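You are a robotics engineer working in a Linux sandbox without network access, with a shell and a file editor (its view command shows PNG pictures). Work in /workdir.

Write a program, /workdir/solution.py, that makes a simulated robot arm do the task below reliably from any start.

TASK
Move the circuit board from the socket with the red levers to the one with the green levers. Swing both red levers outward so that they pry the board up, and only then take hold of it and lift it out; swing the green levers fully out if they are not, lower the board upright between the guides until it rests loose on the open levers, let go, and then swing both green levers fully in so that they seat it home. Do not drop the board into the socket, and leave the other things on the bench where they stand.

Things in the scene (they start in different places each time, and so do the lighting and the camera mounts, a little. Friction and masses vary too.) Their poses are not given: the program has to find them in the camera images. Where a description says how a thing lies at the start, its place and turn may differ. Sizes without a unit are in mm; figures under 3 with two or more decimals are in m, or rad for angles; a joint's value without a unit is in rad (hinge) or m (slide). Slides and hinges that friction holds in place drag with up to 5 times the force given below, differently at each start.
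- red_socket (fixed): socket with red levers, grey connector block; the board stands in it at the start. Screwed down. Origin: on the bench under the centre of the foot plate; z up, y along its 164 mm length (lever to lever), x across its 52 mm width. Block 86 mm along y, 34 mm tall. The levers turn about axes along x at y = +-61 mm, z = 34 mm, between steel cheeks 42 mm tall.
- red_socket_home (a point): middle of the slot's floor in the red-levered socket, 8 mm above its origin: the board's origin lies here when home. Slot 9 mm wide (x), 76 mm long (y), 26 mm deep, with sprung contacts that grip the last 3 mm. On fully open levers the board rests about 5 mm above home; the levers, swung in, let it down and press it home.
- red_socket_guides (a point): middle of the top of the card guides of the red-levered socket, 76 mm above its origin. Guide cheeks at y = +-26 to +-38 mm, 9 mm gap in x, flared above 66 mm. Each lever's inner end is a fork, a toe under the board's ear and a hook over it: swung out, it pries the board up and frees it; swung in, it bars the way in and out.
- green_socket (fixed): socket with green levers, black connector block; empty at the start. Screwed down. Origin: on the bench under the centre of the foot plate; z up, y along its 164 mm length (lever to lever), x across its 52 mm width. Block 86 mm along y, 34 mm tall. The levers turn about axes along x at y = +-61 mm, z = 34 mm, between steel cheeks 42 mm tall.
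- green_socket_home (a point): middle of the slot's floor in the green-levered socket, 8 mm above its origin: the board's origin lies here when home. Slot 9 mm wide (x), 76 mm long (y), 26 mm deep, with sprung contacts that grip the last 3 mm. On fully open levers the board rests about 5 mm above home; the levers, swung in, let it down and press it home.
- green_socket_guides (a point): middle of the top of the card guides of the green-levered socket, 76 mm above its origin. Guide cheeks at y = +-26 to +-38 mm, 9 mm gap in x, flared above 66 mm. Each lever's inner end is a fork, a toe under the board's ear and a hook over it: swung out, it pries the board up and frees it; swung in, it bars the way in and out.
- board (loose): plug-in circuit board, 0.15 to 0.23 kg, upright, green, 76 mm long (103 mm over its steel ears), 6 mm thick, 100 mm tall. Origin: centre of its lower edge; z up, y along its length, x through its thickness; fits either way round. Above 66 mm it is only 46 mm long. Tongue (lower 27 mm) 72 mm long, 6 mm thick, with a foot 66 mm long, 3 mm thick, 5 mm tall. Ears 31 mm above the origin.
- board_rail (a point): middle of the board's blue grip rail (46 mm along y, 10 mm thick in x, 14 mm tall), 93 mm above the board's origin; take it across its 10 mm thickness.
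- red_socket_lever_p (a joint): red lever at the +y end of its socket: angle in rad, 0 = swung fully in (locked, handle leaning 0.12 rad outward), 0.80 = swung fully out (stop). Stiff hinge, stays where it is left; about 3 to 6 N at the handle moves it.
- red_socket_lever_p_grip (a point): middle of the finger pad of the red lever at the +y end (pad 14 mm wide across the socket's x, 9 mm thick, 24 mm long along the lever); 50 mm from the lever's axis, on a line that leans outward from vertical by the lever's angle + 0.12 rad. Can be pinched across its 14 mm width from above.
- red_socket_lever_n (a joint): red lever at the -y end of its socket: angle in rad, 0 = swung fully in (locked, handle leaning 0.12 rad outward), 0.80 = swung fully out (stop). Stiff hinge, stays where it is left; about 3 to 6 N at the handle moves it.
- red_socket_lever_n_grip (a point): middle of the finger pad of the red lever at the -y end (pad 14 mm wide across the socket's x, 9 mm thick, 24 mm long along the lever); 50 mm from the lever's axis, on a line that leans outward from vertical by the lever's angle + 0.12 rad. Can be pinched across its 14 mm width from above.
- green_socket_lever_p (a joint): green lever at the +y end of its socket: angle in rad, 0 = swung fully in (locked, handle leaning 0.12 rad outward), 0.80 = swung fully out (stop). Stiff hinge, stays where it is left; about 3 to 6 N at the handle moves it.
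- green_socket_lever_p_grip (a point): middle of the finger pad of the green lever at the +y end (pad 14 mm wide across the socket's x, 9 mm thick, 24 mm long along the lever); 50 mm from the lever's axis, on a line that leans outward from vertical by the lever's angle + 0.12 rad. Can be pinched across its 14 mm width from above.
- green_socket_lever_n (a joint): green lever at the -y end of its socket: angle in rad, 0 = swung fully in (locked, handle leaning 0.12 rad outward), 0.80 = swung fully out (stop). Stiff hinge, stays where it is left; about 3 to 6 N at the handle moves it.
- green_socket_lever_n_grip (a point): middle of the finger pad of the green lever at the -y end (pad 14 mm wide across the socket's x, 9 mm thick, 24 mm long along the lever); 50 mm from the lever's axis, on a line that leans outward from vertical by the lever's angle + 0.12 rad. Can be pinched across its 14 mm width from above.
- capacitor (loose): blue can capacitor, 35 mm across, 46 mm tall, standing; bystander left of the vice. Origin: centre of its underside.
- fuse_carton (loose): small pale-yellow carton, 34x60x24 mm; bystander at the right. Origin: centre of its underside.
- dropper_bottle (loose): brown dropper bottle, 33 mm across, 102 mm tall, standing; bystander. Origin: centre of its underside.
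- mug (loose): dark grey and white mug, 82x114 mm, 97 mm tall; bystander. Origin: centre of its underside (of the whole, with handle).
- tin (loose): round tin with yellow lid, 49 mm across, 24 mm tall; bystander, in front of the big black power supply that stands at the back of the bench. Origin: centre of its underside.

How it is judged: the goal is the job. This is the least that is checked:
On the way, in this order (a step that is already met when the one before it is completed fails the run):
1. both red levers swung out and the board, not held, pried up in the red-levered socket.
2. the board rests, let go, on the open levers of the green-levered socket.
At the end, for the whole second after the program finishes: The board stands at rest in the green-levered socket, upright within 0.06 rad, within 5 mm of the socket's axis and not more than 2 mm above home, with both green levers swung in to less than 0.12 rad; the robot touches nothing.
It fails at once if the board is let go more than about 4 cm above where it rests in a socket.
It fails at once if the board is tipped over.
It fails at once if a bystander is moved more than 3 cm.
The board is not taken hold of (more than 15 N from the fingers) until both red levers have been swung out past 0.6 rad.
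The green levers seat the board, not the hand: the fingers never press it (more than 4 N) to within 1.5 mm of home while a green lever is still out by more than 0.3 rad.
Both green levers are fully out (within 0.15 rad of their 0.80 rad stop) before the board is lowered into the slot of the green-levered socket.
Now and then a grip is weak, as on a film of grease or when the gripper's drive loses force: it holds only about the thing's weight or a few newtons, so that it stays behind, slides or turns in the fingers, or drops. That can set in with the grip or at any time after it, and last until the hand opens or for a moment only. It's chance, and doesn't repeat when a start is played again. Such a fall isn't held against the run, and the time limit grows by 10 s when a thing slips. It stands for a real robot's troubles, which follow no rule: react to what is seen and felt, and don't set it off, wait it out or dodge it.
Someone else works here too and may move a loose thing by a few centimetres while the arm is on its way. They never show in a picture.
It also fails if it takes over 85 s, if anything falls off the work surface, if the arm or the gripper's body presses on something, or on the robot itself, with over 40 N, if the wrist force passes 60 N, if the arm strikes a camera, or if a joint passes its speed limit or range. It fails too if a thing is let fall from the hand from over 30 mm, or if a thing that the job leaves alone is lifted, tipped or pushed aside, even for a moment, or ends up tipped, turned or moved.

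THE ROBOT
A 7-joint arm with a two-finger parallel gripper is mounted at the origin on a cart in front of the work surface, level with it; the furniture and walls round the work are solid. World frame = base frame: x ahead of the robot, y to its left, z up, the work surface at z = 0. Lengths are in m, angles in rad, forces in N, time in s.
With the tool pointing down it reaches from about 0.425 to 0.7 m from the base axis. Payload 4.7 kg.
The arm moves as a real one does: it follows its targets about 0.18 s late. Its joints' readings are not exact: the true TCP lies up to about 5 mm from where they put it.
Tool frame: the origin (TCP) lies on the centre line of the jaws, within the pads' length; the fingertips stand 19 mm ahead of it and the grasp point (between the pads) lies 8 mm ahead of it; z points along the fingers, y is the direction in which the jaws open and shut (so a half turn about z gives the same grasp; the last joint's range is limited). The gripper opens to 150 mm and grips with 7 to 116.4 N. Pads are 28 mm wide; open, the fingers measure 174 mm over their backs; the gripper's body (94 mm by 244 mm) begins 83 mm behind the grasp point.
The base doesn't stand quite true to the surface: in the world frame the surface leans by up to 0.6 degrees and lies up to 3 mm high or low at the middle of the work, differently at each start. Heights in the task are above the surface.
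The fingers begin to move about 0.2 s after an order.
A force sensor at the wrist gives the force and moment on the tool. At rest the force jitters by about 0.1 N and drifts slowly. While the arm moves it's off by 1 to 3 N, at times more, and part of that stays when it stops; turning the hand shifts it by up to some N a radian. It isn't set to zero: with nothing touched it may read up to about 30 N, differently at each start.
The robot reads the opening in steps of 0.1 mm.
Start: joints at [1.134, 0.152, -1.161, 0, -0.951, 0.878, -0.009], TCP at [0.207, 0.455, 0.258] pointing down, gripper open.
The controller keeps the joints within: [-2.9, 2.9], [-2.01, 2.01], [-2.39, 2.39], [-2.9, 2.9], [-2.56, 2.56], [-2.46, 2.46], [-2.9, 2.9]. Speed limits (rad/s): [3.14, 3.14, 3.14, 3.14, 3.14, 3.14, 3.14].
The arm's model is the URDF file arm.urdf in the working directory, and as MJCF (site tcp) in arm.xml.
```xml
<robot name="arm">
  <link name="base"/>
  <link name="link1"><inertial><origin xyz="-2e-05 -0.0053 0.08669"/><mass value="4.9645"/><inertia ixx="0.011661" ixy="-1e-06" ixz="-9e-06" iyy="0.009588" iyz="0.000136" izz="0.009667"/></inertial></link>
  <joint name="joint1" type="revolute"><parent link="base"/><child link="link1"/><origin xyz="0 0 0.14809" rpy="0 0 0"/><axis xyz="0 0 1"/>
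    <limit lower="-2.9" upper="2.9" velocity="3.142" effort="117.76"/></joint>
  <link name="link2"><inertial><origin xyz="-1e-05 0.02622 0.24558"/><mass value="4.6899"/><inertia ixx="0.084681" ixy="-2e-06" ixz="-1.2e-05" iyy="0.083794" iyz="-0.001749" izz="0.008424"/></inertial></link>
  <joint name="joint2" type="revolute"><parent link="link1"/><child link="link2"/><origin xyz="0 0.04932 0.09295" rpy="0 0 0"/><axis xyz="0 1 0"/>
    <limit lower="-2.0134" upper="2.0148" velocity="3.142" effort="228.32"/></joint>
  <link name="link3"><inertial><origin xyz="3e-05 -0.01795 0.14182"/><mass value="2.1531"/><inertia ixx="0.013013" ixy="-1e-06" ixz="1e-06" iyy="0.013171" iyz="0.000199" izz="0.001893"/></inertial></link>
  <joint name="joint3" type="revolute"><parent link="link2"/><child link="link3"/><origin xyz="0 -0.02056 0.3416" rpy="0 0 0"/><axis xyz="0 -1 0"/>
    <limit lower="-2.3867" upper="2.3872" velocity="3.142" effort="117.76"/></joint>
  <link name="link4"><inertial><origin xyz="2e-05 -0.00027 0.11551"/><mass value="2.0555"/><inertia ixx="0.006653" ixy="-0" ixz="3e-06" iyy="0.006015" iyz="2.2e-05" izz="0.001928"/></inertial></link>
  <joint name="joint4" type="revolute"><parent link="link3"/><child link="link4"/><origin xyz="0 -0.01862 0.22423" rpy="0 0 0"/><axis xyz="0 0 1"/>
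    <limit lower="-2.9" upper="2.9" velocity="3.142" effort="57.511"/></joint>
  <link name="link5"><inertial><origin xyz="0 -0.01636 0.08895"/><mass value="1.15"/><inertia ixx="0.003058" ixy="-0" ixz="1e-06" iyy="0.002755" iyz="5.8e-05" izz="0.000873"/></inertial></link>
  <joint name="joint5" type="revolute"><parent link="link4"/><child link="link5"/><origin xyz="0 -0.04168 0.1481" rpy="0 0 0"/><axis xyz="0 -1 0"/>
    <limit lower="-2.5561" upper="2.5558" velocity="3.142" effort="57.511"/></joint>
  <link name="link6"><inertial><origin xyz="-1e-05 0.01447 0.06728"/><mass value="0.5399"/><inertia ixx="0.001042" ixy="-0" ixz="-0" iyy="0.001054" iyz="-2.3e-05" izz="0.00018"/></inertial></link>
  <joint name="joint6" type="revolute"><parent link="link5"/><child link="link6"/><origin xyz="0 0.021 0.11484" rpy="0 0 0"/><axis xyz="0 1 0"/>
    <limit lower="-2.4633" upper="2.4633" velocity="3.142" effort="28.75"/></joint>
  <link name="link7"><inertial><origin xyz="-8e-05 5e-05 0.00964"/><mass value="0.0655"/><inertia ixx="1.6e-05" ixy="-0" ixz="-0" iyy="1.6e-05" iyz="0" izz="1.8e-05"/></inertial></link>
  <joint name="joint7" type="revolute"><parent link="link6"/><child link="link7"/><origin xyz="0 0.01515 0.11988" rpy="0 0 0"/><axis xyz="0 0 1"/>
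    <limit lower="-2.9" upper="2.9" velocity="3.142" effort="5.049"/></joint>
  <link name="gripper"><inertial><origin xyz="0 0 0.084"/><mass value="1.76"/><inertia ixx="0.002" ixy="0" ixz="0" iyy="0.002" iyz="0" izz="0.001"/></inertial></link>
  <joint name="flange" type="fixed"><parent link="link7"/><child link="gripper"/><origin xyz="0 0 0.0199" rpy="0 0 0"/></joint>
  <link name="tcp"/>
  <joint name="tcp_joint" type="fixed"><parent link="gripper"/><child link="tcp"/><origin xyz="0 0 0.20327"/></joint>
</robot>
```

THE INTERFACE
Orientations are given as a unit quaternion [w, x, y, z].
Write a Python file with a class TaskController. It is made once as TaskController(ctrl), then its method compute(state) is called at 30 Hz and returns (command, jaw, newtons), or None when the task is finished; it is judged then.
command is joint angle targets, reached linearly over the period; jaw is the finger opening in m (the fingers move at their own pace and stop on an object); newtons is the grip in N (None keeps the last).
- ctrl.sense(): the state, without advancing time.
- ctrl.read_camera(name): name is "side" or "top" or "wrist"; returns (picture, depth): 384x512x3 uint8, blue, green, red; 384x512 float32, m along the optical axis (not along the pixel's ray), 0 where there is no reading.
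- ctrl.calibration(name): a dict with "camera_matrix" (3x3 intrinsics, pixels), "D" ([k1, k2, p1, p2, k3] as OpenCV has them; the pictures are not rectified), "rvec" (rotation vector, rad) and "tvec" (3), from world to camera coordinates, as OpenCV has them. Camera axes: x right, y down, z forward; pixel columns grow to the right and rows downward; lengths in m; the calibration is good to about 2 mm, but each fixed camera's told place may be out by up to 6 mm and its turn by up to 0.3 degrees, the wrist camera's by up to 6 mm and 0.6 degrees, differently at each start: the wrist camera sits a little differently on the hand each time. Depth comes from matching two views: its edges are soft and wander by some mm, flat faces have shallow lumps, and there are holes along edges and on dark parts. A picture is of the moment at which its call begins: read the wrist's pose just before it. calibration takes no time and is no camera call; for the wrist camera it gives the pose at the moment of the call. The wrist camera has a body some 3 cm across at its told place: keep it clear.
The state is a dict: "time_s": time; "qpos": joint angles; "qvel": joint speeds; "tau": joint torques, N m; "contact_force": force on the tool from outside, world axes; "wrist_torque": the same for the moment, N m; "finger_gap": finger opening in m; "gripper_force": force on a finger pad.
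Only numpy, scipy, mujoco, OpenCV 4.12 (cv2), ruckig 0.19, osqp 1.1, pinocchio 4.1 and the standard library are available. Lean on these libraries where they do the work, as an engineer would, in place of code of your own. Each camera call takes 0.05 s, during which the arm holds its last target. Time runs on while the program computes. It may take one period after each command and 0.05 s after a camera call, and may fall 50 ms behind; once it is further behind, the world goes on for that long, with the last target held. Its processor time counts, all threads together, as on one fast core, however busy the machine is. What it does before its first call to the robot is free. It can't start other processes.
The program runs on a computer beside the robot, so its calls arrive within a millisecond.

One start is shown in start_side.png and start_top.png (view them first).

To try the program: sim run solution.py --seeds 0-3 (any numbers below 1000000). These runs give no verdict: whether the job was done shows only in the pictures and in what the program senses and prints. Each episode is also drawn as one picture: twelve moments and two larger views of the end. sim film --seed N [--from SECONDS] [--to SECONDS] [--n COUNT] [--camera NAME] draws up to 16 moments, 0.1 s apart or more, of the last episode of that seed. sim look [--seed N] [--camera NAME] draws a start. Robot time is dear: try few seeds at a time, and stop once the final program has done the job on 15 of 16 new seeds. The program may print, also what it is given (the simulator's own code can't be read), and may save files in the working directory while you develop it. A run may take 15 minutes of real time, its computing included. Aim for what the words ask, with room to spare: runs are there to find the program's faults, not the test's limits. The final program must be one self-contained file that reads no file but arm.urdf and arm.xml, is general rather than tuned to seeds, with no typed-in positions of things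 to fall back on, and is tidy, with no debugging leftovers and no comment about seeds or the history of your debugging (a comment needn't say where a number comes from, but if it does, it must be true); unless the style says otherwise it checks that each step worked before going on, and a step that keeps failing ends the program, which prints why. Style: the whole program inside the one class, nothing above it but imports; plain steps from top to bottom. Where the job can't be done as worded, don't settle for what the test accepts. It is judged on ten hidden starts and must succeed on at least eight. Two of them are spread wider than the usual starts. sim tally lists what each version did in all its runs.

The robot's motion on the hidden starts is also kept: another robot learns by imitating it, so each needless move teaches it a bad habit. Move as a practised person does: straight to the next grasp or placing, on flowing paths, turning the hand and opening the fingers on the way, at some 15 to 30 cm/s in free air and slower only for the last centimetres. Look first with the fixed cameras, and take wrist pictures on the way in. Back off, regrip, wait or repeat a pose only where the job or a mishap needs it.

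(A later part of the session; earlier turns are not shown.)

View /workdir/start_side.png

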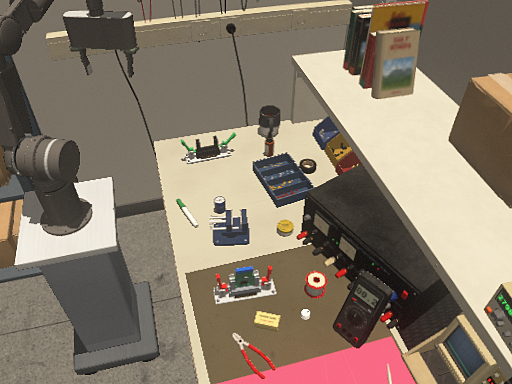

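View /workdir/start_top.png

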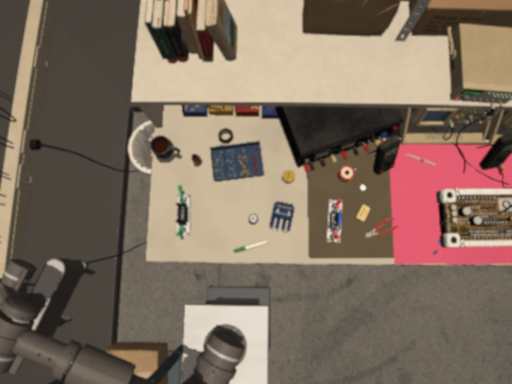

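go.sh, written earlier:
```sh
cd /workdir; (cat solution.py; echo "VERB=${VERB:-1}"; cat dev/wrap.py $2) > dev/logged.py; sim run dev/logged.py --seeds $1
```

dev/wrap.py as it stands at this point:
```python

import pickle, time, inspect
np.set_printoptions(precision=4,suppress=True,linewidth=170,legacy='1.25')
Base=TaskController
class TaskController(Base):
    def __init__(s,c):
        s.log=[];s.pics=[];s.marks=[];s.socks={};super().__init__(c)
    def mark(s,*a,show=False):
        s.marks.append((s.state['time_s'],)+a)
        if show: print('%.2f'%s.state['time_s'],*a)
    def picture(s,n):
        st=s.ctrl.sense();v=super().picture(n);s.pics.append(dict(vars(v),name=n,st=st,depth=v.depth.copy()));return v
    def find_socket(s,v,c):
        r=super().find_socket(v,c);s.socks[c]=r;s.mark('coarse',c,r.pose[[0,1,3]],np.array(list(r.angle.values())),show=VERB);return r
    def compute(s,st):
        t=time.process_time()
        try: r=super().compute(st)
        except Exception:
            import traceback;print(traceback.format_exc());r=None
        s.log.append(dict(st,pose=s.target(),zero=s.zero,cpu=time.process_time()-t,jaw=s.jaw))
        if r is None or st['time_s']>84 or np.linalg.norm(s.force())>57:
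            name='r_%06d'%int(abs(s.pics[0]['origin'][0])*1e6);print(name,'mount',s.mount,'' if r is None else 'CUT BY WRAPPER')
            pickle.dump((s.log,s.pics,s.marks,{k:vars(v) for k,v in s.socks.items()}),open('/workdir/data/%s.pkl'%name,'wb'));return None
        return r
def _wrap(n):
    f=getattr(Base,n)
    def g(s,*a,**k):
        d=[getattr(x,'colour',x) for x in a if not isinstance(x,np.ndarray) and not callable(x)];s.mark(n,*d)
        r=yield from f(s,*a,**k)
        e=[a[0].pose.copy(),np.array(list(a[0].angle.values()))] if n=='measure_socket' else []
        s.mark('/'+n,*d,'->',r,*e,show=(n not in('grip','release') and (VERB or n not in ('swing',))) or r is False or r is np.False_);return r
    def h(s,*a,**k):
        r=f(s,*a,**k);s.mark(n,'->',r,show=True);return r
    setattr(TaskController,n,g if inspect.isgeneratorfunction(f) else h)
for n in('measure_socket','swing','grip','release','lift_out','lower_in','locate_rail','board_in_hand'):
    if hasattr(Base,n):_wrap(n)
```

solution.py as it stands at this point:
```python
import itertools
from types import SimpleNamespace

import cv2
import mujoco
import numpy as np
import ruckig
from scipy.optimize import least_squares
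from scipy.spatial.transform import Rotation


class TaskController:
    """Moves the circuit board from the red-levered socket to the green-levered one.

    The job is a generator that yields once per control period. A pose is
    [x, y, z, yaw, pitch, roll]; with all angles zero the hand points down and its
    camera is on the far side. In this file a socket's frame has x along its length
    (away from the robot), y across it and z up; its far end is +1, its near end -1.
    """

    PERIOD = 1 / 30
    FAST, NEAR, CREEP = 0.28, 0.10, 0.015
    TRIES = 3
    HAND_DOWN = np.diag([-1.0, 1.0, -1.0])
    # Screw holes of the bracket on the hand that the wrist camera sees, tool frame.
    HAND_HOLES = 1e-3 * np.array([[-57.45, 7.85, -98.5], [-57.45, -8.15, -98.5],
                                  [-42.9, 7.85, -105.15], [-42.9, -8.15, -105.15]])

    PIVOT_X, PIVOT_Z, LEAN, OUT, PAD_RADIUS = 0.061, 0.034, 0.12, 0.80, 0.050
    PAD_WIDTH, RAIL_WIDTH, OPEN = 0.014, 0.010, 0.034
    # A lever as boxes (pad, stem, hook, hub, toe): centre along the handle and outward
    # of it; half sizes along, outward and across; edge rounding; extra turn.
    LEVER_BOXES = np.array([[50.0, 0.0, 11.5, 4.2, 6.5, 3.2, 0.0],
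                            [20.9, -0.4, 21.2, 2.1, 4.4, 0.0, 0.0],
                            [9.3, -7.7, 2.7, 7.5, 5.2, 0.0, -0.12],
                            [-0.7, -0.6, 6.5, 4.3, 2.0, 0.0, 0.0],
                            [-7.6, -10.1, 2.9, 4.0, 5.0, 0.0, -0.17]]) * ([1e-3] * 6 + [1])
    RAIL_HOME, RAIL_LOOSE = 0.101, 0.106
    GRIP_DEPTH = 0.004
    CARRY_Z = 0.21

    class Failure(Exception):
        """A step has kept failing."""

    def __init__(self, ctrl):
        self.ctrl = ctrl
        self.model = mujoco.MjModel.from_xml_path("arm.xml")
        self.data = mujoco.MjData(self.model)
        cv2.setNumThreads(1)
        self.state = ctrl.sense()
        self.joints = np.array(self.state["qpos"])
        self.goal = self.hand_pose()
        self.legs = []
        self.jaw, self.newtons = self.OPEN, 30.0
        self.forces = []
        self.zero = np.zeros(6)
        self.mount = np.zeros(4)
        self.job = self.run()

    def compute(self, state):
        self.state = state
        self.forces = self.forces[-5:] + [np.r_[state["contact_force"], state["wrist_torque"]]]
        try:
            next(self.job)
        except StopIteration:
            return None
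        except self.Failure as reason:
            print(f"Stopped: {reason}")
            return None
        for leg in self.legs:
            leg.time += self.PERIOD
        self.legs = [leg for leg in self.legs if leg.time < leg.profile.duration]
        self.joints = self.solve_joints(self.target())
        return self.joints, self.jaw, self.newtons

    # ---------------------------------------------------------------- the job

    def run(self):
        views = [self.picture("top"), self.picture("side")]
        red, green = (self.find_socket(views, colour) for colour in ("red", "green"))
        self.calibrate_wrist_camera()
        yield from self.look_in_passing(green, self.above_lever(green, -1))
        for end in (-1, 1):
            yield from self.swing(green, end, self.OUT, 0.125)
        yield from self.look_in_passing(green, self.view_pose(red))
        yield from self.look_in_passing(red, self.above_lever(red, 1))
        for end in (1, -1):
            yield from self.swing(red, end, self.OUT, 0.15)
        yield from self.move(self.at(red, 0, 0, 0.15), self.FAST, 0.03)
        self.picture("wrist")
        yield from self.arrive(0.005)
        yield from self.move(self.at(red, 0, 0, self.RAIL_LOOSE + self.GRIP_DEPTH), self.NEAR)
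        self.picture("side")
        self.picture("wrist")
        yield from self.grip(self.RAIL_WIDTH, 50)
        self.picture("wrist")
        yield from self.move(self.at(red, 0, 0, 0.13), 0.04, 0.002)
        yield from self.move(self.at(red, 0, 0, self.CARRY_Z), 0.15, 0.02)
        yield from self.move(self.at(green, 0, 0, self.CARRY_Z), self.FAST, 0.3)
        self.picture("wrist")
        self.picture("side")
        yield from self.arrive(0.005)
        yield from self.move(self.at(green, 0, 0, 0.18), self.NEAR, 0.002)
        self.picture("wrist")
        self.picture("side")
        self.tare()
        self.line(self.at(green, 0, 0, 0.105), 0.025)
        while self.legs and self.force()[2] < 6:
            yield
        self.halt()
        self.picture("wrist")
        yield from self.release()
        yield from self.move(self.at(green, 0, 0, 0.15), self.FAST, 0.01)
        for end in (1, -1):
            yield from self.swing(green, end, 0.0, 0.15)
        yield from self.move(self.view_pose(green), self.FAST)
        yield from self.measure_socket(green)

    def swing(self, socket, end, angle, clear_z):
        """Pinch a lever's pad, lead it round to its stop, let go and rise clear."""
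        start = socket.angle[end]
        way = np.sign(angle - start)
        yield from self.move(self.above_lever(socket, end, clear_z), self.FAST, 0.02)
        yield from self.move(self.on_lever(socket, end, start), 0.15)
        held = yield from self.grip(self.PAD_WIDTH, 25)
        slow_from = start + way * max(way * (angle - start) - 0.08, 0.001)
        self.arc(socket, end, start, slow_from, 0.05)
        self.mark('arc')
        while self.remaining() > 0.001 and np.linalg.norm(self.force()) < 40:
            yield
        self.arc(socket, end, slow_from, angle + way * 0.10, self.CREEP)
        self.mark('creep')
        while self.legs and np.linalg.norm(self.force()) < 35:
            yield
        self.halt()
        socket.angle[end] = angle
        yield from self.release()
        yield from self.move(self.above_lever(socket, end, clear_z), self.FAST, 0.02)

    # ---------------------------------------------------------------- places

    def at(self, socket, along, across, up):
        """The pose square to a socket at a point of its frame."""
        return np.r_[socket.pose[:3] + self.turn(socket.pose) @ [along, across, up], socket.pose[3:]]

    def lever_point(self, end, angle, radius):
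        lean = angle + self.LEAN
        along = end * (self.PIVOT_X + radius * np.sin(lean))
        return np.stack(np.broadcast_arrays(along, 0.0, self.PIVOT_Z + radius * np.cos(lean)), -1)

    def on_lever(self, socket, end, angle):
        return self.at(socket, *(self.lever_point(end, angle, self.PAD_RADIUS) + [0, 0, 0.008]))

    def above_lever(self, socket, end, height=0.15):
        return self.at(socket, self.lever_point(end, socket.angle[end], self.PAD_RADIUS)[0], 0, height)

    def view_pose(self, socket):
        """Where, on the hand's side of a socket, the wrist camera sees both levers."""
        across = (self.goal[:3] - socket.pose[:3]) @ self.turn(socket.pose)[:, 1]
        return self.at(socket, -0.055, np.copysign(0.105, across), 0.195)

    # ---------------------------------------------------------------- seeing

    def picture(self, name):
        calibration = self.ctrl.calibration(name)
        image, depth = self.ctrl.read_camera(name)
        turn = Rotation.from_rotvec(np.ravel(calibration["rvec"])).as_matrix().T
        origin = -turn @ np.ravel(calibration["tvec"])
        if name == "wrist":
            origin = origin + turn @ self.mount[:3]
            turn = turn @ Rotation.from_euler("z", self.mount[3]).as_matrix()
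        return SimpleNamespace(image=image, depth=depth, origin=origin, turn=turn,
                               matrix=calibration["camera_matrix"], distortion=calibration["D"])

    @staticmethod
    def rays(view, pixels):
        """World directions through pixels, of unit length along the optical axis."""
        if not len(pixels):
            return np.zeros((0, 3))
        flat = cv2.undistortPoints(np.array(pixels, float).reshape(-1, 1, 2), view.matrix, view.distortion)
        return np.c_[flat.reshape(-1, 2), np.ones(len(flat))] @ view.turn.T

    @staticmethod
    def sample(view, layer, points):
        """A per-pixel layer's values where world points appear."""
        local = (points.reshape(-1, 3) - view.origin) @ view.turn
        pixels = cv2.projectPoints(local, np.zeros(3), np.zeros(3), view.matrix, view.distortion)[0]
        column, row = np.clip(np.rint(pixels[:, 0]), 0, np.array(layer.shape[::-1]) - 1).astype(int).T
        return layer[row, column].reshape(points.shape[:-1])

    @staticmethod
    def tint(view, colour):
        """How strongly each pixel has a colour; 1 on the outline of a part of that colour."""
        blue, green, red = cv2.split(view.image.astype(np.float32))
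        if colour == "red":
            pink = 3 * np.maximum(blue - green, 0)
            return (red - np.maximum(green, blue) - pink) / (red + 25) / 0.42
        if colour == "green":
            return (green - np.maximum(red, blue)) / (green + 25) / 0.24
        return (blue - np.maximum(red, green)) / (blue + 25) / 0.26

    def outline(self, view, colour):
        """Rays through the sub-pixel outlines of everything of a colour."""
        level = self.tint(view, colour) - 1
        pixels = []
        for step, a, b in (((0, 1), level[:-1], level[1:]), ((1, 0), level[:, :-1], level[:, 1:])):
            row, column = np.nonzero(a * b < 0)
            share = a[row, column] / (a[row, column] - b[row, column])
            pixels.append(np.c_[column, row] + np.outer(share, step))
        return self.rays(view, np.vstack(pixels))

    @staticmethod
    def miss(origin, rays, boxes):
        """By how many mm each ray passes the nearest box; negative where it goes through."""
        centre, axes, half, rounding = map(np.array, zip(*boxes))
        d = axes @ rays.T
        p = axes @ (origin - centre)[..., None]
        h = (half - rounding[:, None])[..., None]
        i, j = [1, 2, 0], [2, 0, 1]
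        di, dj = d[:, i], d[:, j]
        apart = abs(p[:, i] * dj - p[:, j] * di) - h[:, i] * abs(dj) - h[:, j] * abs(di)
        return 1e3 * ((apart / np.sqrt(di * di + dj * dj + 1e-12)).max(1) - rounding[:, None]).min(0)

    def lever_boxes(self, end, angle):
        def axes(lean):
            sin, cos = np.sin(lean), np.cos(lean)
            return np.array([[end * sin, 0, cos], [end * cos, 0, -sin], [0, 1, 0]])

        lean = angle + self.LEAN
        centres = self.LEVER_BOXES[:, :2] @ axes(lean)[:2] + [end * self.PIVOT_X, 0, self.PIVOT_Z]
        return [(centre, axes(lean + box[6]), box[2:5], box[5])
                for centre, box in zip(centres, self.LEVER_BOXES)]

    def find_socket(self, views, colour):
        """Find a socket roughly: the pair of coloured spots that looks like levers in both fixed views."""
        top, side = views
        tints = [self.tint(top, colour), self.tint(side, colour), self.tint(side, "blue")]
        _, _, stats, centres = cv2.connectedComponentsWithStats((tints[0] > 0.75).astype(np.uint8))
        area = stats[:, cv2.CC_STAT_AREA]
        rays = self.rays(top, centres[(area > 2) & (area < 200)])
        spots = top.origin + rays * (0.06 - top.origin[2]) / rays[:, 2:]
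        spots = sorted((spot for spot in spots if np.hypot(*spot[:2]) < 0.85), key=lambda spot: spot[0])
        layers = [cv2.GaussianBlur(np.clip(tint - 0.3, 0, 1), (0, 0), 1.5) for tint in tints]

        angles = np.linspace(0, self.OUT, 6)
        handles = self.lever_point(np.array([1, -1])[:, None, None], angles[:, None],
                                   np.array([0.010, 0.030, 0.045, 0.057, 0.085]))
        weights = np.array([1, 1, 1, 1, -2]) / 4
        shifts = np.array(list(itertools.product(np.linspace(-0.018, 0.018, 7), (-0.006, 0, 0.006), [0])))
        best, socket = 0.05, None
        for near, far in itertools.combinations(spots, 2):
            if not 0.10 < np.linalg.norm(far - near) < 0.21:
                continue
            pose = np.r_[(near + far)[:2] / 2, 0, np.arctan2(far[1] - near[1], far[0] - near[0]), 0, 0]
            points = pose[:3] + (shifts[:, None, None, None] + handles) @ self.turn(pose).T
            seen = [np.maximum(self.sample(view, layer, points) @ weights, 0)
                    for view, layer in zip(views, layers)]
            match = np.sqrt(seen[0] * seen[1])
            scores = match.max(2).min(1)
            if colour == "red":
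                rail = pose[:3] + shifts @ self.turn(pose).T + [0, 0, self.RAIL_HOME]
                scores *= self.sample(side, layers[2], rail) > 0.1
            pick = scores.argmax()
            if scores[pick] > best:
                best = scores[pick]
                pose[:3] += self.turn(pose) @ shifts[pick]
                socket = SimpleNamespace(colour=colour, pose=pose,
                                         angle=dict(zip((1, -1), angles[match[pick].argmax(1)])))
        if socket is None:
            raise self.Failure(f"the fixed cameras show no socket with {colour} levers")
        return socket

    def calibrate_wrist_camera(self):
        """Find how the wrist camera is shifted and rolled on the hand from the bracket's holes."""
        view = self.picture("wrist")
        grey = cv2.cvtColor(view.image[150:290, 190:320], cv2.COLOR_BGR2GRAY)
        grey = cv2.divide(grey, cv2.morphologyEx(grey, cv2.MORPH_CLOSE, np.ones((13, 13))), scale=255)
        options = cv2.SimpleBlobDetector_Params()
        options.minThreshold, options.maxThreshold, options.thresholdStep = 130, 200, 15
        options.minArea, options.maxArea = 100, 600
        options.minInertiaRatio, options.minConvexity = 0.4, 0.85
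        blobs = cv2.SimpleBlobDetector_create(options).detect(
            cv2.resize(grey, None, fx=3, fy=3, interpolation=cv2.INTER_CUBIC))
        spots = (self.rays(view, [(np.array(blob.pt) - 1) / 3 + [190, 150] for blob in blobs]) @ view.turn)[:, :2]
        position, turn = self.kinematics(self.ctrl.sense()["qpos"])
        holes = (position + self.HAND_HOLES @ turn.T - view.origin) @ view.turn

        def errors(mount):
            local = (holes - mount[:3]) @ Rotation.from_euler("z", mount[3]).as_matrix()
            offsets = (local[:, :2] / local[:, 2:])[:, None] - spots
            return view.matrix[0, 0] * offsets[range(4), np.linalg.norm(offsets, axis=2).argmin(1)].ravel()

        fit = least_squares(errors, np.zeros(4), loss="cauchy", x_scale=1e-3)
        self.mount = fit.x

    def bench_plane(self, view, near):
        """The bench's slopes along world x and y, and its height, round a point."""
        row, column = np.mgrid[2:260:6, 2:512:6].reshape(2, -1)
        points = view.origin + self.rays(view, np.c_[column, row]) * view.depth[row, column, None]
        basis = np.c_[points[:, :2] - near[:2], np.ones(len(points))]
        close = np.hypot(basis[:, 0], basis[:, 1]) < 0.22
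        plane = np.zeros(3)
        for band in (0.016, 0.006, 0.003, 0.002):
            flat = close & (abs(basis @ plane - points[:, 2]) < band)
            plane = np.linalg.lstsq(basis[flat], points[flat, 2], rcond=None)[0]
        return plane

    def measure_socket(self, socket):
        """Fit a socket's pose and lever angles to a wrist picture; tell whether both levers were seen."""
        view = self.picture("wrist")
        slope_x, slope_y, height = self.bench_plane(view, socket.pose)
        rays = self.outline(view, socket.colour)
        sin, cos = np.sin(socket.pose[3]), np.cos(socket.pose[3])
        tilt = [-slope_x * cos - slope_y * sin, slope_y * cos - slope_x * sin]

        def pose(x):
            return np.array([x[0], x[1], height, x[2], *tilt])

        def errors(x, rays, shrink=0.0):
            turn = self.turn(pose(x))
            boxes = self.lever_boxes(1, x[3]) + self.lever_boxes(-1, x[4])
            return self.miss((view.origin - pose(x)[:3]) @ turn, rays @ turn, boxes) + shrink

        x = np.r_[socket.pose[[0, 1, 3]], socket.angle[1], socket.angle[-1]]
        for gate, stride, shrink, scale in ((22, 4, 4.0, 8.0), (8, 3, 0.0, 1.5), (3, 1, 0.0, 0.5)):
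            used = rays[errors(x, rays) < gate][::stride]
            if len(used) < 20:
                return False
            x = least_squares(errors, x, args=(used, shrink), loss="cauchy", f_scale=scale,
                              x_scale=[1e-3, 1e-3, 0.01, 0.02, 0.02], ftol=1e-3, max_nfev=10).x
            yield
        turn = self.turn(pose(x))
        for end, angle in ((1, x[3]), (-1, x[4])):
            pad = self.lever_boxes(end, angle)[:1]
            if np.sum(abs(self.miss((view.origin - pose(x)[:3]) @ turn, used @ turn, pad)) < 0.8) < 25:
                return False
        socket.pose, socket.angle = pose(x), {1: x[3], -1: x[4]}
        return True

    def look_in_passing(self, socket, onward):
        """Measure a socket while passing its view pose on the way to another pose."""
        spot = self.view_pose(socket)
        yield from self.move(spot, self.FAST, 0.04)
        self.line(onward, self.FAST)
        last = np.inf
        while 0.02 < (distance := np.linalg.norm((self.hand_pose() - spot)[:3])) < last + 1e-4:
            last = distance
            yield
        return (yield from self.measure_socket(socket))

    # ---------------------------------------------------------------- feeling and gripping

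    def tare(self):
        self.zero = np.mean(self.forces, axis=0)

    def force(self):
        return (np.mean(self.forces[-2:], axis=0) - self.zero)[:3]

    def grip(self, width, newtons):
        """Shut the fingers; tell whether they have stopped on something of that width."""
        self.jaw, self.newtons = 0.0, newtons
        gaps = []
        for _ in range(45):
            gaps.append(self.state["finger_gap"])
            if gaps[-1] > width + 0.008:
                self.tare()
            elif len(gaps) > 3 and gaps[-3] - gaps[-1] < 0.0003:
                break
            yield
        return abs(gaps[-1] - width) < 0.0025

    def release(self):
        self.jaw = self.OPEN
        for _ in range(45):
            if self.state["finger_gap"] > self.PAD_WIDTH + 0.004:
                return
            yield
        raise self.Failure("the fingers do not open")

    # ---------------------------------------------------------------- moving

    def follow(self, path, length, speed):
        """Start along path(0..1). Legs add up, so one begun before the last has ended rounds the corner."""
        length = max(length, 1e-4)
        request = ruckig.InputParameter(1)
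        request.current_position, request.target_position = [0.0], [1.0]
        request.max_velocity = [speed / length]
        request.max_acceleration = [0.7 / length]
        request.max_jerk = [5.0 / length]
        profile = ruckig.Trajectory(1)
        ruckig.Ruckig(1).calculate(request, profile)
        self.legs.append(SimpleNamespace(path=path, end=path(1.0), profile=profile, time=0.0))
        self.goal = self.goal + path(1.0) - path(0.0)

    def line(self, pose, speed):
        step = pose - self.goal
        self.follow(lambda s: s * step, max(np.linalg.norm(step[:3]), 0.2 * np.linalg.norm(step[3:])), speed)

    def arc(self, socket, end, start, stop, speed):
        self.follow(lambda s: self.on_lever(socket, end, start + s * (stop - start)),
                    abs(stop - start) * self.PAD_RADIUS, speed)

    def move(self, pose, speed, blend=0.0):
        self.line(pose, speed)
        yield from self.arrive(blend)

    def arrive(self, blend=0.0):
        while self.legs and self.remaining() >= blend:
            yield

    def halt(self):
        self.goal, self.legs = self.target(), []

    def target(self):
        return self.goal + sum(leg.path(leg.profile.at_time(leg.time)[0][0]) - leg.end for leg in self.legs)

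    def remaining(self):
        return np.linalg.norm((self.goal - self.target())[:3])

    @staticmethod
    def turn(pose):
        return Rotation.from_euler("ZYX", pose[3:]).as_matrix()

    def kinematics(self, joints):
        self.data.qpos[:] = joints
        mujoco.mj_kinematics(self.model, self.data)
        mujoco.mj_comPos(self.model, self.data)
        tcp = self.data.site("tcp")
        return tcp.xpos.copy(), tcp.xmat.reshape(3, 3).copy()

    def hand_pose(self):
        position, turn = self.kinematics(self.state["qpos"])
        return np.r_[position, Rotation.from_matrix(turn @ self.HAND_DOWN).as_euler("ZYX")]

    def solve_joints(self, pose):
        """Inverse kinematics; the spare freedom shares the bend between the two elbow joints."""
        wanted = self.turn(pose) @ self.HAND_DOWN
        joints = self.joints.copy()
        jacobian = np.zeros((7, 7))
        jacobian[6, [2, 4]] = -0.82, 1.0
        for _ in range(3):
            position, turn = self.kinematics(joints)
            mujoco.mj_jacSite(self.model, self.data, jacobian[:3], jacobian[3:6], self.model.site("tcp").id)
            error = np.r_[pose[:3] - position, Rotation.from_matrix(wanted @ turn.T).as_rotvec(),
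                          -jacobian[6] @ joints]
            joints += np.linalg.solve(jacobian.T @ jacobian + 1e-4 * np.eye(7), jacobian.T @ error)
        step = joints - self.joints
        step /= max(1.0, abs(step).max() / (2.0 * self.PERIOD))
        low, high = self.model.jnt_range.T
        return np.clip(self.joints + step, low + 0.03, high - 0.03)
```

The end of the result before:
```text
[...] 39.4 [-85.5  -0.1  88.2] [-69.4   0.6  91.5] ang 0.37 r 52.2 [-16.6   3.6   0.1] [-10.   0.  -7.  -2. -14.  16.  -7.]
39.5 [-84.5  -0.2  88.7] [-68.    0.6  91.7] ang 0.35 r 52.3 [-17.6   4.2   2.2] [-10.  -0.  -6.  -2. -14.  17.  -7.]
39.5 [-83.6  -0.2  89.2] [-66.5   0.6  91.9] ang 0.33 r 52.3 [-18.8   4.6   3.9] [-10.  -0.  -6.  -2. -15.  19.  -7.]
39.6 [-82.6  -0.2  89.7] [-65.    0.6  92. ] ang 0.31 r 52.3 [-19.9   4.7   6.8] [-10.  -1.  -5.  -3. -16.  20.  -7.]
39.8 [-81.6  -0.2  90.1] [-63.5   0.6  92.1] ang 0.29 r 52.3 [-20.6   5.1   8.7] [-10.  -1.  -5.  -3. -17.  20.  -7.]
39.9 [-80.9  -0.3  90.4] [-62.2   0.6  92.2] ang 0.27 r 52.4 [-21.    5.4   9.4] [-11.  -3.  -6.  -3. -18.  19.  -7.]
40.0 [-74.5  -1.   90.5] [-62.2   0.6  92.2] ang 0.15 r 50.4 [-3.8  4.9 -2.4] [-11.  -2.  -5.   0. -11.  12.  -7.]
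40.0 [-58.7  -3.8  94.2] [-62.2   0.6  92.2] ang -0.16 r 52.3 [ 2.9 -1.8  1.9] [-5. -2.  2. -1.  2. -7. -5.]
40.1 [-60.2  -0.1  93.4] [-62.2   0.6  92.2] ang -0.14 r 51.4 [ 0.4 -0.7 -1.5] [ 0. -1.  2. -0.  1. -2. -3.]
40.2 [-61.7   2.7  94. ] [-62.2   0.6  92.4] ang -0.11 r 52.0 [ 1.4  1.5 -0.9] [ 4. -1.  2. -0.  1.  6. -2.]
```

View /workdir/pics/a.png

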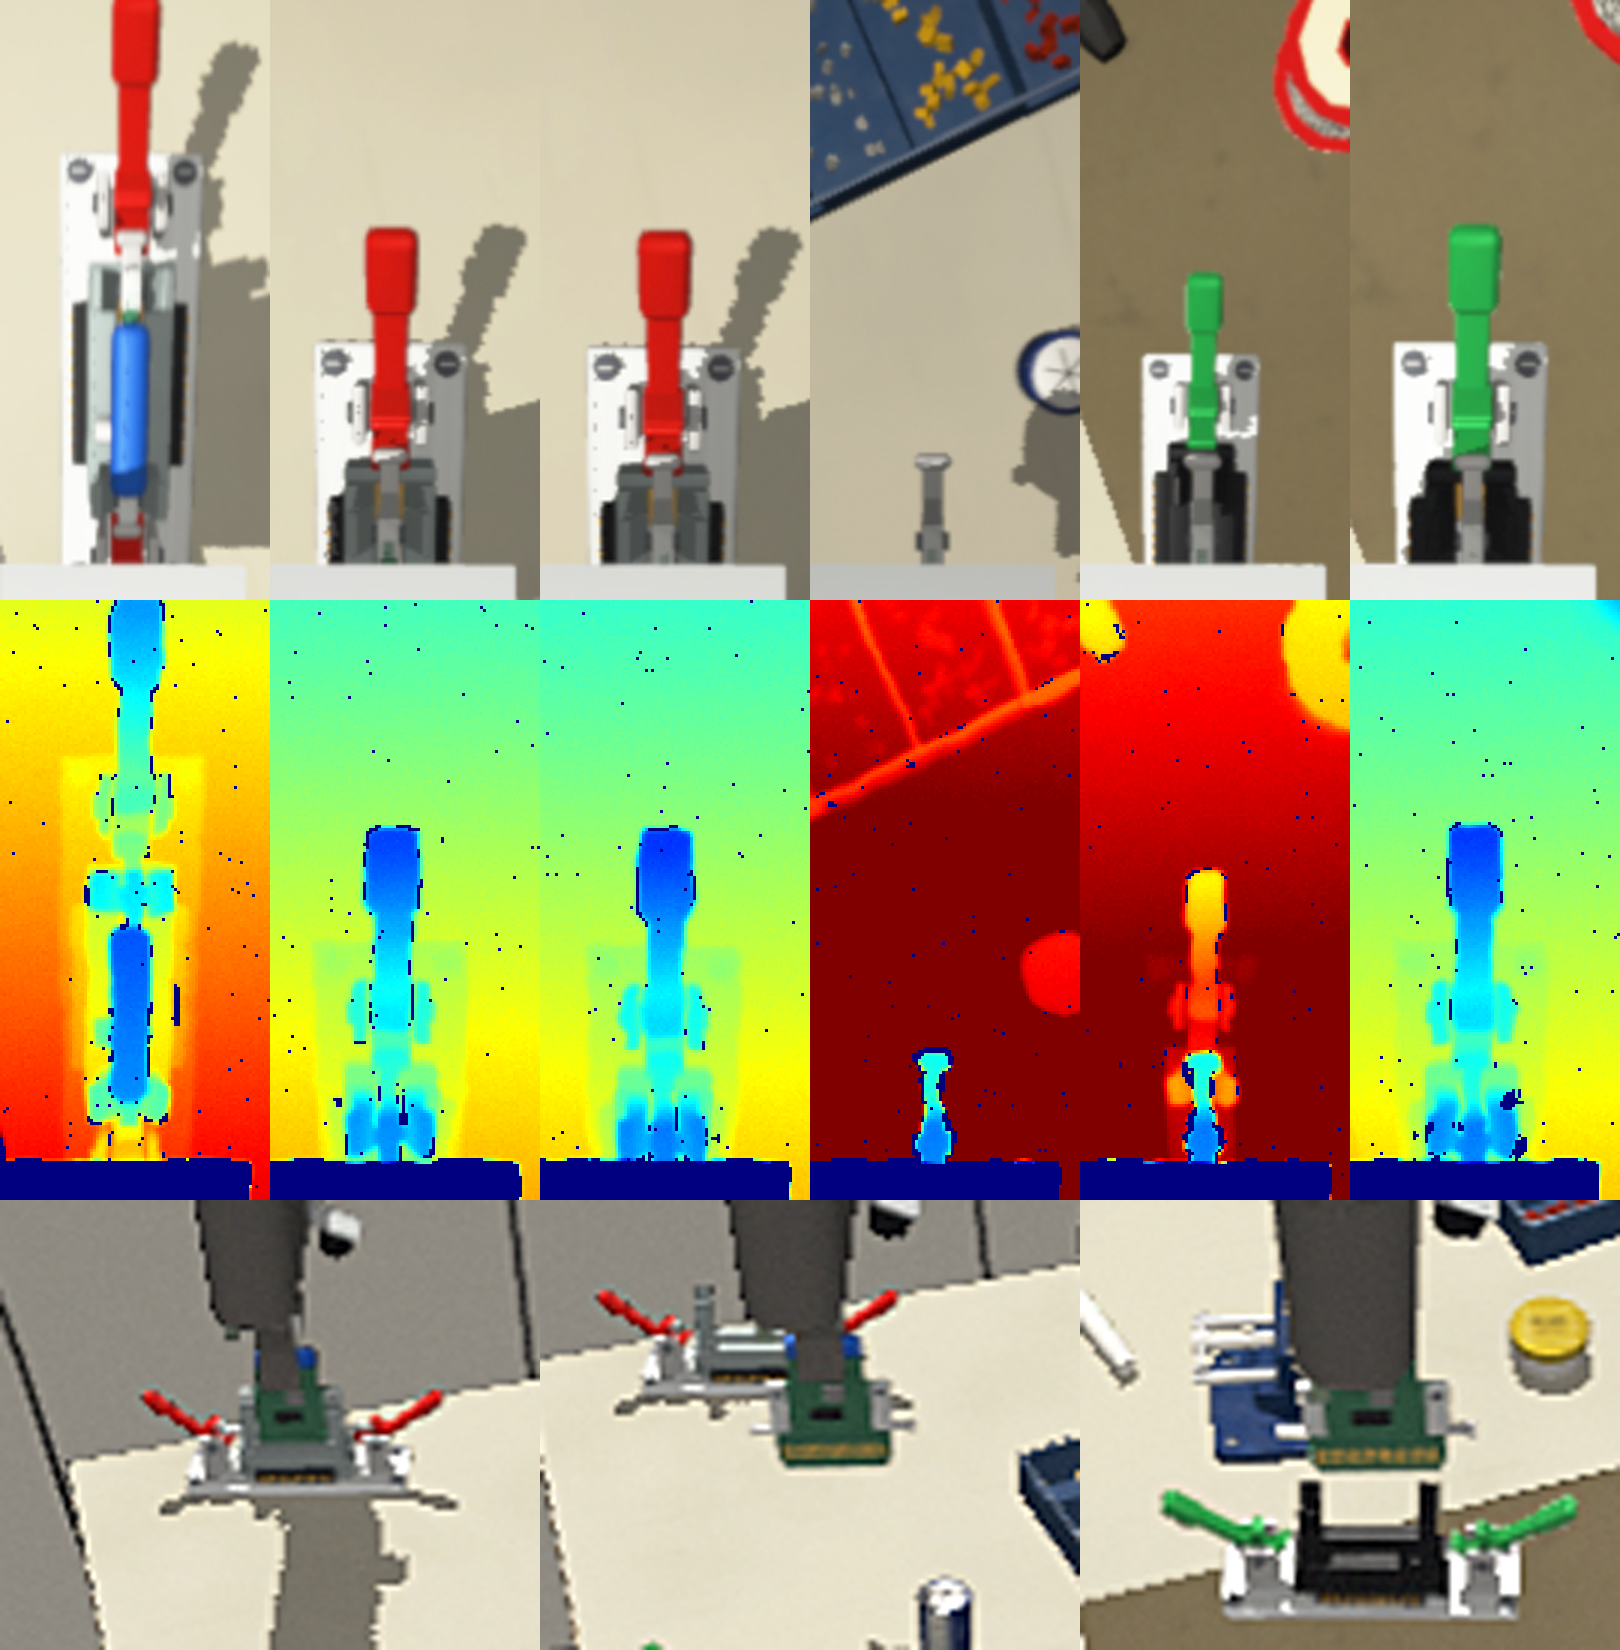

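```bash
cd /workdir; python3 - <<'E'
s=open('solution.py').read()
def cut(a,b,new):
    global s
    i=s.index(a);j=s.index(b,i);s=s[:i]+new+s[j:]
cut("    def run(self):","    # ---------------------------------------------------------------- seeing",'''    def run(self):
        views = [self.picture("top"), self.picture("side")]
        red, green = self.find_socket(views, "red"), self.find_socket(views, "green")
        self.calibrate_wrist_camera()

        # The green levers come first, while the hand is still empty.
        yield from self.look(green, self.above_lever(green, self.FAR))
        yield from self.set_levers(green, self.OUT, check=True, onward=self.view_pose(red))

        yield from self.look(red, self.above_lever(red, self.FAR))
        for _ in range(self.TRIES):
            yield from self.set_levers(red, self.OUT, check=False)
            if (yield from self.lift_out(red)):
                break
            yield from self.look(red)
        else:
            raise self.Failure("the board does not come out of the red socket")

        yield from self.lower_in(green)
        yield from self.move(self.above_lever(green, self.NEAR), self.FAST, 0.03)
        rail = self.locate_rail(green)
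        if rail is None or rail[2] > self.RAIL_LOOSE + 0.005:
            raise self.Failure("the board is not resting on the green levers")

        yield from self.set_levers(green, self.IN, check=True)
        rail = self.locate_rail(green)
        if rail is None or rail[2] > self.RAIL_HOME + 0.003:
            raise self.Failure("the green levers are in but the board is not home")
        print("Done: the board is seated in the green socket.")

    def set_levers(self, socket, stop, check, onward=None):
        """Bring both levers to a stop. Look on leaving if asked to, or if a stop was not felt."""
        ends = (self.FAR, self.NEAR) if stop == self.OUT else (self.NEAR, self.FAR)
        for attempt in range(self.TRIES + 1):
            slack = 0.07 if attempt else 0.03
            short = [end for end in ends if abs(socket.angle[end] - stop) > slack]
            if not short:
                return
            if attempt == self.TRIES:
                raise self.Failure(f"a {socket.colour} lever does not reach its stop")
            felt = True
            for end in short:
                felt &= yield from self.swing(socket, end, stop, 25 + 12 * attempt)
            if felt and not check:
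                return
            yield from self.look(socket, onward if felt else None)

    def swing(self, socket, end, stop, newtons):
        """Pinch a lever's pad, lead it round, let go and rise clear; tell whether its stop was felt."""
        yield from self.move(self.above_lever(socket, end), self.FAST, 0.025)
        yield from self.move(self.on_lever(socket, end), self.BRISK, 0.0005)
        felt = (yield from self.grip(self.PAD_WIDTH, newtons)) and (yield from self.lead(socket, end, stop))
        if felt:
            socket.angle[end] = stop
        # Take the strain off first, or the hand would spring on when it lets go.
        eased = np.r_[self.hand_pose()[:3], self.goal[3:]]
        yield from self.move(eased, self.BRISK, 0.002)
        yield from self.release()
        yield from self.move(np.r_[eased[:2], self.above_lever(socket, end)[2:]], self.FAST, 0.025)
        return felt

    def lead(self, socket, end, stop):
        """Lead the pinched lever round until it stalls at its stop.

        The arm gives under load, so the target is pushed along the tangent at the
        hand's measured place, and yields to any force along the lever.
        """
        def bearing():
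            along, _, up = self.hand_in(socket)
            return np.arctan2(end * along - self.PIVOT_X, up - self.GRASP_POINT - self.PIVOT_Z) - self.LEAN

        way = 1 if stop == self.OUT else -1
        turn = self.turn(socket.pose)
        speed, angles = 0.0, []
        for _ in range(round(5 / self.PERIOD)):
            angles.append(bearing())
            to_go = way * (stop - angles[-1])
            if not self.holds(self.PAD_WIDTH) or to_go < -0.3:
                return False
            strained = np.linalg.norm(self.force()) > 40
            stalled = len(angles) > 18 and way * (angles[-1] - angles[-7]) < 0.012
            if to_go < 0.03 and (stalled or strained):
                return True
            if strained:
                return False
            speed = min(speed + 0.5 * self.PERIOD, np.clip(0.2 * to_go, 0.025, 0.07))
            lean = angles[-1] + self.LEAN + way * speed * 0.1 / self.PAD_RADIUS
            outward = turn @ [end * np.sin(lean), 0, np.cos(lean)]
            forward = turn @ [end * np.cos(lean), 0, -np.sin(lean)] * way
            self.goal[:3] += self.PERIOD * (speed * forward + self.GIVE * (self.force() @ outward) * outward)
            yield
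        return False

    def lift_out(self, socket):
        """Take the pried-up board by its rail and raise it; tell whether it is out and firmly held."""
        yield from self.move(self.at(socket, -0.08, 0, self.HOP_Z), self.FAST, 0.03)
        self.line(self.at(socket, 0, 0, self.HOP_Z), self.FAST)
        yield from self.arrive(0.035)
        rail = self.locate_rail(socket)
        if rail is None:
            raise self.Failure(f"the board is not standing in the {socket.colour} socket")
        along = np.clip(rail[0], -0.004, 0.004)
        yield from self.arrive(0.02)
        yield from self.move(self.at(socket, along, 0, self.GRIP_Z), self.BRISK)
        yield from self.pause(0.1)
        if (yield from self.grip(self.RAIL_WIDTH, 60)):
            stages = ((0.125, 0.05, 0.004), (self.CARRY_Z, self.BRISK, 0.015))
            if (yield from self.slide(socket, along, 0.0, stages, 18)):
                sag, tilt = self.board_in_hand()
                if sag == 0 and tilt == 0 and self.grip_is_firm():
                    return True
                yield from self.lower_in(socket)
                return False
            if self.holds(self.RAIL_WIDTH):
                yield from self.slide(socket, along, 0.0, [(self.GRIP_Z, 0.03, 0.0)], 8)
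        yield from self.leave_board(socket)
        return False

    def lower_in(self, socket):
        """Carry the board over a socket, lower it until it rests on the levers, and let go."""
        for along in (0.0, 0.003, -0.003, 0.0):
            self.line(self.at(socket, along, 0, self.CARRY_Z), self.FAST)
            while self.remaining() > 0.03 and self.holds(self.RAIL_WIDTH):
                yield
            if not self.holds(self.RAIL_WIDTH):
                raise self.Failure("the board has slipped out of the fingers on the way")
            sag, tilt = self.board_in_hand()
            rest = self.GRIP_Z + sag
            yield from self.move(self.at(socket, along, 0, rest + 0.072, tilt), self.BRISK, 0.002)
            self.tare()
            stages = ((rest + 0.026, 0.055, 0.002), (rest + 0.004, 0.03, 0.001), (rest - 0.004, 0.015, 0.0))
            if (yield from self.slide(socket, along, tilt, stages, 7)):
                yield from self.pause(0.15)
                self.goal[2] = self.hand_pose()[2]
            if self.hand_in(socket)[2] < rest + 0.003 or not self.holds(self.RAIL_WIDTH):
                yield from self.leave_board(socket)
                return
            yield from self.move(self.at(socket, along, 0, self.CARRY_Z, tilt), self.BRISK, 0.005)
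        raise self.Failure(f"the board does not go down into the {socket.colour} socket")

    def slide(self, socket, along, tilt, stages, limit):
        """Move the held board up or down a socket's guides in stages of (height, speed, blend).

        Tells whether it went freely; stops if the board is lost or meets a force over the limit.
        """
        way = np.sign(stages[-1][0] - self.hand_in(socket)[2])
        for height, speed, blend in stages:
            self.line(self.at(socket, along, 0, height, tilt), speed)
            for _ in self.arrive(blend):
                if -way * self.force()[2] > limit or not self.holds(self.RAIL_WIDTH):
                    self.goal, self.legs = self.target(), []
                    self.line(self.at(socket, along, 0, self.hand_in(socket)[2], tilt), self.BRISK)
                    return False
                yield
        return True

    def leave_board(self, socket):
        yield from self.release()
        along, _, up = self.hand_in(socket)
        yield from self.move(self.at(socket, along, 0, max(up, self.HOP_Z)), self.FAST, 0.015)

    # ---------------------------------------------------------------- places

    def at(self, socket, along, across, up, pitch=0.0):
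        """The hand's pose at a point of a socket's frame, square to it but for a pitch."""
        return socket.pose + np.r_[self.turn(socket.pose) @ [along, across, up], 0, pitch, 0]

    def hand_in(self, socket):
        return (self.hand_pose() - socket.pose)[:3] @ self.turn(socket.pose)

    def lever_point(self, end, angle, radius):
        lean = angle + self.LEAN
        along = end * (self.PIVOT_X + radius * np.sin(lean))
        return np.stack(np.broadcast_arrays(along, 0.0, self.PIVOT_Z + radius * np.cos(lean)), -1)

    def on_lever(self, socket, end):
        """At the far lever the hand leans back, for reach and to keep clear of things behind."""
        along, _, up = self.lever_point(end, socket.angle[end], self.PAD_RADIUS)
        return self.at(socket, along, 0, up + self.GRASP_POINT, -0.15 if end == self.FAR else 0.0)

    def above_lever(self, socket, end):
        pose = self.on_lever(socket, end)
        pose[2] = socket.pose[2] + self.HOP_Z
        return pose

    def view_pose(self, socket):
        """Where, on the hand's side of a socket, the wrist camera sees both levers."""
        across = self.hand_in(socket)[1]
        side = across if abs(across) > 0.03 else -socket.pose[1]
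        return self.at(socket, -0.055, np.copysign(0.105, side), 0.195)

''')
cut("    def look_in_passing","    # ---------------------------------------------------------------- feeling",'''    def look(self, socket, onward=None):
        """Measure a socket from its view pose, in passing if there is a pose to go on to."""
        spot = self.view_pose(socket)
        if onward is not None:
            yield from self.move(spot, self.FAST, 0.04)
            self.line(onward, self.FAST)
            yield from self.pause(0.4)
            if (yield from self.measure_socket(socket)):
                return
        for attempt in range(self.TRIES):
            yield from self.move(spot + 0.2 * attempt * (spot - socket.pose), self.FAST)
            yield from self.pause(0.2)
            if (yield from self.measure_socket(socket)):
                return
        raise self.Failure(f"the wrist camera cannot make out the {socket.colour} levers")

    def locate_rail(self, socket):
        """The middle of the board's rail in a socket's frame, or None if it is not there."""
        view = self.picture("wrist")
        turn = self.turn(socket.pose)
        origin = (view.origin - socket.pose[:3]) @ turn
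        row, column = np.nonzero(cv2.erode((self.tint(view, "blue") > 1).astype(np.uint8), np.ones((5, 5))))
        points = origin + self.rays(view, np.c_[column, row]) @ turn * view.depth[row, column, None]
        points = points[(abs(points - [0, 0, 0.12]) < [0.04, 0.015, 0.03]).all(1)]
        if len(points) < 30:
            return None
        height = np.percentile(points[:, 2], 80) - self.RAIL_HALF[2]
        rays = self.outline(view, "blue") @ turn

        def errors(x, rays):
            return self.miss(origin, rays, [(np.r_[x, height], np.eye(3), self.RAIL_HALF, 0.003)])

        x = np.array([0.0, np.median(points[:, 1])])
        used = rays[errors(x, rays) < 8]
        return np.r_[least_squares(errors, x, args=(used,), loss="soft_l1", x_scale=1e-3, max_nfev=15).x, height]

    def board_in_hand(self):
        """How far the held board has slid down, and the pitch that sets it upright, by its far ear."""
        position, turn = self.kinematics(self.ctrl.sense()["qpos"])
        view = self.picture("wrist")
        row, column = np.mgrid[90:220, 225:285].reshape(2, -1)
        rays = self.rays(view, np.c_[column, row]) @ turn
        points = (view.origin - position) @ turn + rays * view.depth[row, column, None]
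        board = (abs(points[:, 1]) < 0.012) & (points[:, 2] > 0.02) & (points[:, 2] < 0.095)
        if board.sum() < 20:
            raise self.Failure("the wrist camera does not show the board in the hand")
        ear = np.median(points[board & (row <= np.sort(row[board])[5] + 4)], axis=0)
        self.mark('ear', ear, show=True)
        aside, down = ear[[0, 2]] - self.EAR_HELD
        swung = aside / self.EAR_HELD[1] if abs(aside) > 0.004 else 0.0
        sag = down + swung * self.EAR_HELD[0]
        return (sag if abs(sag) > 0.004 else 0.0), -swung

''')
cut("        return abs(gaps[-1] - width)","    def release",'''        return self.holds(width)

    def holds(self, width):
        return abs(self.state["finger_gap"] - width) < 0.0025

    def grip_is_firm(self):
        return self.state["gripper_force"] > 0.5 * self.newtons

''')
cut("    def follow(","    def move(",'''    def line(self, pose, speed):
        """Start a straight leg. Legs add up, so one begun before the last has ended rounds the corner."""
        step = pose - self.goal
        length = max(np.linalg.norm(step[:3]), 0.2 * np.linalg.norm(step[3:]), 1e-4)
        request = ruckig.InputParameter(1)
        request.current_position, request.target_position = [1.0], [0.0]
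        request.max_velocity = [speed / length]
        request.max_acceleration = [0.7 / length]
        request.max_jerk = [5.0 / length]
        share_left = ruckig.Trajectory(1)
        ruckig.Ruckig(1).calculate(request, share_left)
        self.legs.append(SimpleNamespace(step=step, share_left=share_left, time=0.0))
        self.goal = pose.copy()

''')
cut("    def halt(","    def remaining",'''    def pause(self, seconds):
        for _ in range(round(seconds / self.PERIOD)):
            yield

    def target(self):
        return self.goal - sum(leg.step * leg.share_left.at_time(leg.time)[0][0] for leg in self.legs)

''')
s=s.replace("leg.profile.duration","leg.share_left.duration")
s=s.replace("FAST, NEAR, CREEP = 0.28, 0.10, 0.015","FAST, BRISK = 0.28, 0.15  # m/s\n    GIVE = 0.0005  # m/s that the hand yields per N along a lever")
s=s.replace("    PIVOT_X, PIVOT_Z, LEAN, OUT, PAD_RADIUS = 0.061, 0.034, 0.12, 0.80, 0.050","    FAR, NEAR = 1, -1\n    IN, OUT, LEAN = 0.0, 0.80, 0.12\n    PIVOT_X, PIVOT_Z, PAD_RADIUS = 0.061, 0.034, 0.050")
cut("    RAIL_HOME, RAIL_LOOSE","\n    class Failure",'''    RAIL_HALF = np.array([0.023, 0.005, 0.007])
    RAIL_HOME, RAIL_LOOSE = 0.101, 0.106  # height of the rail's middle: seated, and on open levers
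    GRIP_Z, HOP_Z, CARRY_Z = 0.110, 0.15, 0.22  # TCP heights: on the loose board, over it, carrying it
    EAR_HELD = np.array([-0.049, 0.063])  # tool x and z of the far ear of a board held as taken
''')
s=s.replace("    HAND_DOWN =","    GRASP_POINT = 0.008\n    HAND_DOWN =")
s=s.replace('''        pixels = []
        for step''','''        hand = ((view.depth > 0) & (view.depth < 0.13)).astype(np.uint8)
        level[cv2.dilate(hand, np.ones((9, 9))) > 0] = 0
        pixels = []
        for step''')
s=s.replace("socket.pose, socket.angle = pose(x), {1: x[3], -1: x[4]}","socket.pose = pose(x)\n        self.raw=x[3:]\n        socket.angle = dict(zip((self.FAR, self.NEAR), np.clip(x[3:], self.IN, self.OUT)))")
open('solution.py','w').write(s)
w=open('dev/wrap.py').read().replace("np.array(list(a[0].angle.values()))] if","getattr(s,'raw',0)] if")
open('dev/wrap.py','w').write(w)
E
bash dev/go.sh 2-3
```

```text
seed 2: ran (57.55 s)
  peaks (forces smoothed over 0.04 s; joint_speed as a share of its limit): {'wrist_N': 50.75, 'joint_speed': 0.33}
  printed:
    0.00 coarse red [ 0.4809  0.2596 -0.3552] [0. 0.]
    0.00 coarse green [ 0.4988 -0.3454 -0.313 ] [0.48 0.64]
    3.47 /measure_socket green -> True [ 0.4871 -0.3466 -0.0032 -0.324   0.0057 -0.0031] [0.5506 0.6604]
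    6.90 /swing green 1 0.8 25 -> True
    10.90 /swing green -1 0.8 25 -> True
    12.05 /measure_socket green -> True [ 0.4872 -0.3457 -0.0033 -0.3215  0.0052 -0.0034] [0.7841 0.7874]
    13.73 /measure_socket red -> True [ 0.4728  0.2493 -0.0013 -0.2969  0.0108  0.0022] [0.0032 0.0056]
    17.53 /swing red 1 0.8 25 -> True
    22.20 /swing red -1 0.8 25 -> True
    22.77 locate_rail -> [ 0.0004 -0.0004  0.1067]
    25.15 /lift_out red -> False
    26.50 /measure_socket red -> True [ 0.4718  0.2492 -0.0013 -0.2936  0.01    0.0036] [0.8263 0.7661]
    30.00 /swing red -1 0.8 25 -> False
    31.35 /measure_socket red -> True [ 0.4718  0.2492 -0.0014 -0.2937  0.0097  0.0024] [0.8295 0.7691]
    32.45 locate_rail -> [ 0.0013 -0.001   0.1068]
    34.83 /lift_out red -> False
    36.22 /measure_socket red -> True [ 0.4719  0.2492 -0.0013 -0.294   0.0104  0.0033] [0.8223 0.7715]
    37.32 locate_rail -> [ 0.0013 -0.0003  0.1067]
    39.70 ear [-0.0504 -0.002   0.0644]
    39.70 board_in_hand -> (0.0, -0.0)
    39.70 /lift_out red -> True
    42.05 ear [-0.0498 -0.002   0.0646]
    42.05 board_in_hand -> (0.0, -0.0)
    45.83 /lower_in green -> None
    46.40 locate_rail -> [ 0.0005 -0.0006  0.1049]
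    50.35 /swing green -1 0.0 25 -> True
    54.72 /swing green 1 0.0 25 -> True
    56.20 /measure_socket green -> True [ 0.4873 -0.3463 -0.0033 -0.323   0.0061 -0.0034] [-0.0041 -0.0148]
    56.20 locate_rail -> [ 0.0004 -0.0016  0.0999]
    Done: the board is seated in the green socket.
    r_318973 mount [-0.0015 -0.0039 -0.0003 -0.0073] 
seed 3: ran (42.0 s)
  peaks (forces smoothed over 0.04 s; joint_speed as a share of its limit): {'wrist_N': 51.08, 'joint_speed': 0.39}
  printed:
    0.00 coarse red [ 0.458  -0.3693  0.0523] [0. 0.]
    0.00 coarse green [ 0.5685  0.1774 -0.2287] [0.32 0.64]
    2.17 /measure_socket green -> True [ 0.5677  0.1826 -0.0035 -0.2552  0.0035  0.0069] [0.2556 0.731 ]
    5.93 /swing green 1 0.8 25 -> True
    9.97 /swing green -1 0.8 25 -> True
    11.12 /measure_socket green -> True [ 0.5699  0.1831 -0.0026 -0.252   0.0037  0.01  ] [0.8082 0.7847]
    12.63 /measure_socket red -> True [ 0.4484 -0.3622 -0.0046  0.041  -0.0017  0.0022] [-0.0036 -0.0221]
    16.67 /swing red 1 0.8 25 -> True
    21.33 /swing red -1 0.8 25 -> True
    21.87 locate_rail -> [ 0.002  -0.0013  0.1051]
    24.25 ear [-0.049   0.      0.0661]
    24.25 board_in_hand -> (0.0, -0.0)
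    24.25 /lift_out red -> True
    26.50 ear [-0.0486  0.      0.0663]
    26.50 board_in_hand -> (0.0, -0.0)
    29.98 /lower_in green -> None
    30.55 locate_rail -> [-0.0009  0.0007  0.1057]
    34.43 /swing green -1 0.0 25 -> True
    39.17 /swing green 1 0.0 25 -> True
    40.65 /measure_socket green -> True [ 0.5699  0.183  -0.0026 -0.2535  0.0041  0.0096] [-0.0057 -0.009 ]
    40.65 locate_rail -> [0.0006 0.001  0.1014]
    Done: the board is seated in the green socket.
    r_322486 mount [-0.0011  0.      0.004   0.0018] 
seed 2 drawn, picture: /workdir/pics/film_11_2.png
seed 3 drawn, picture: /workdir/pics/film_11_3.png
2 run
```

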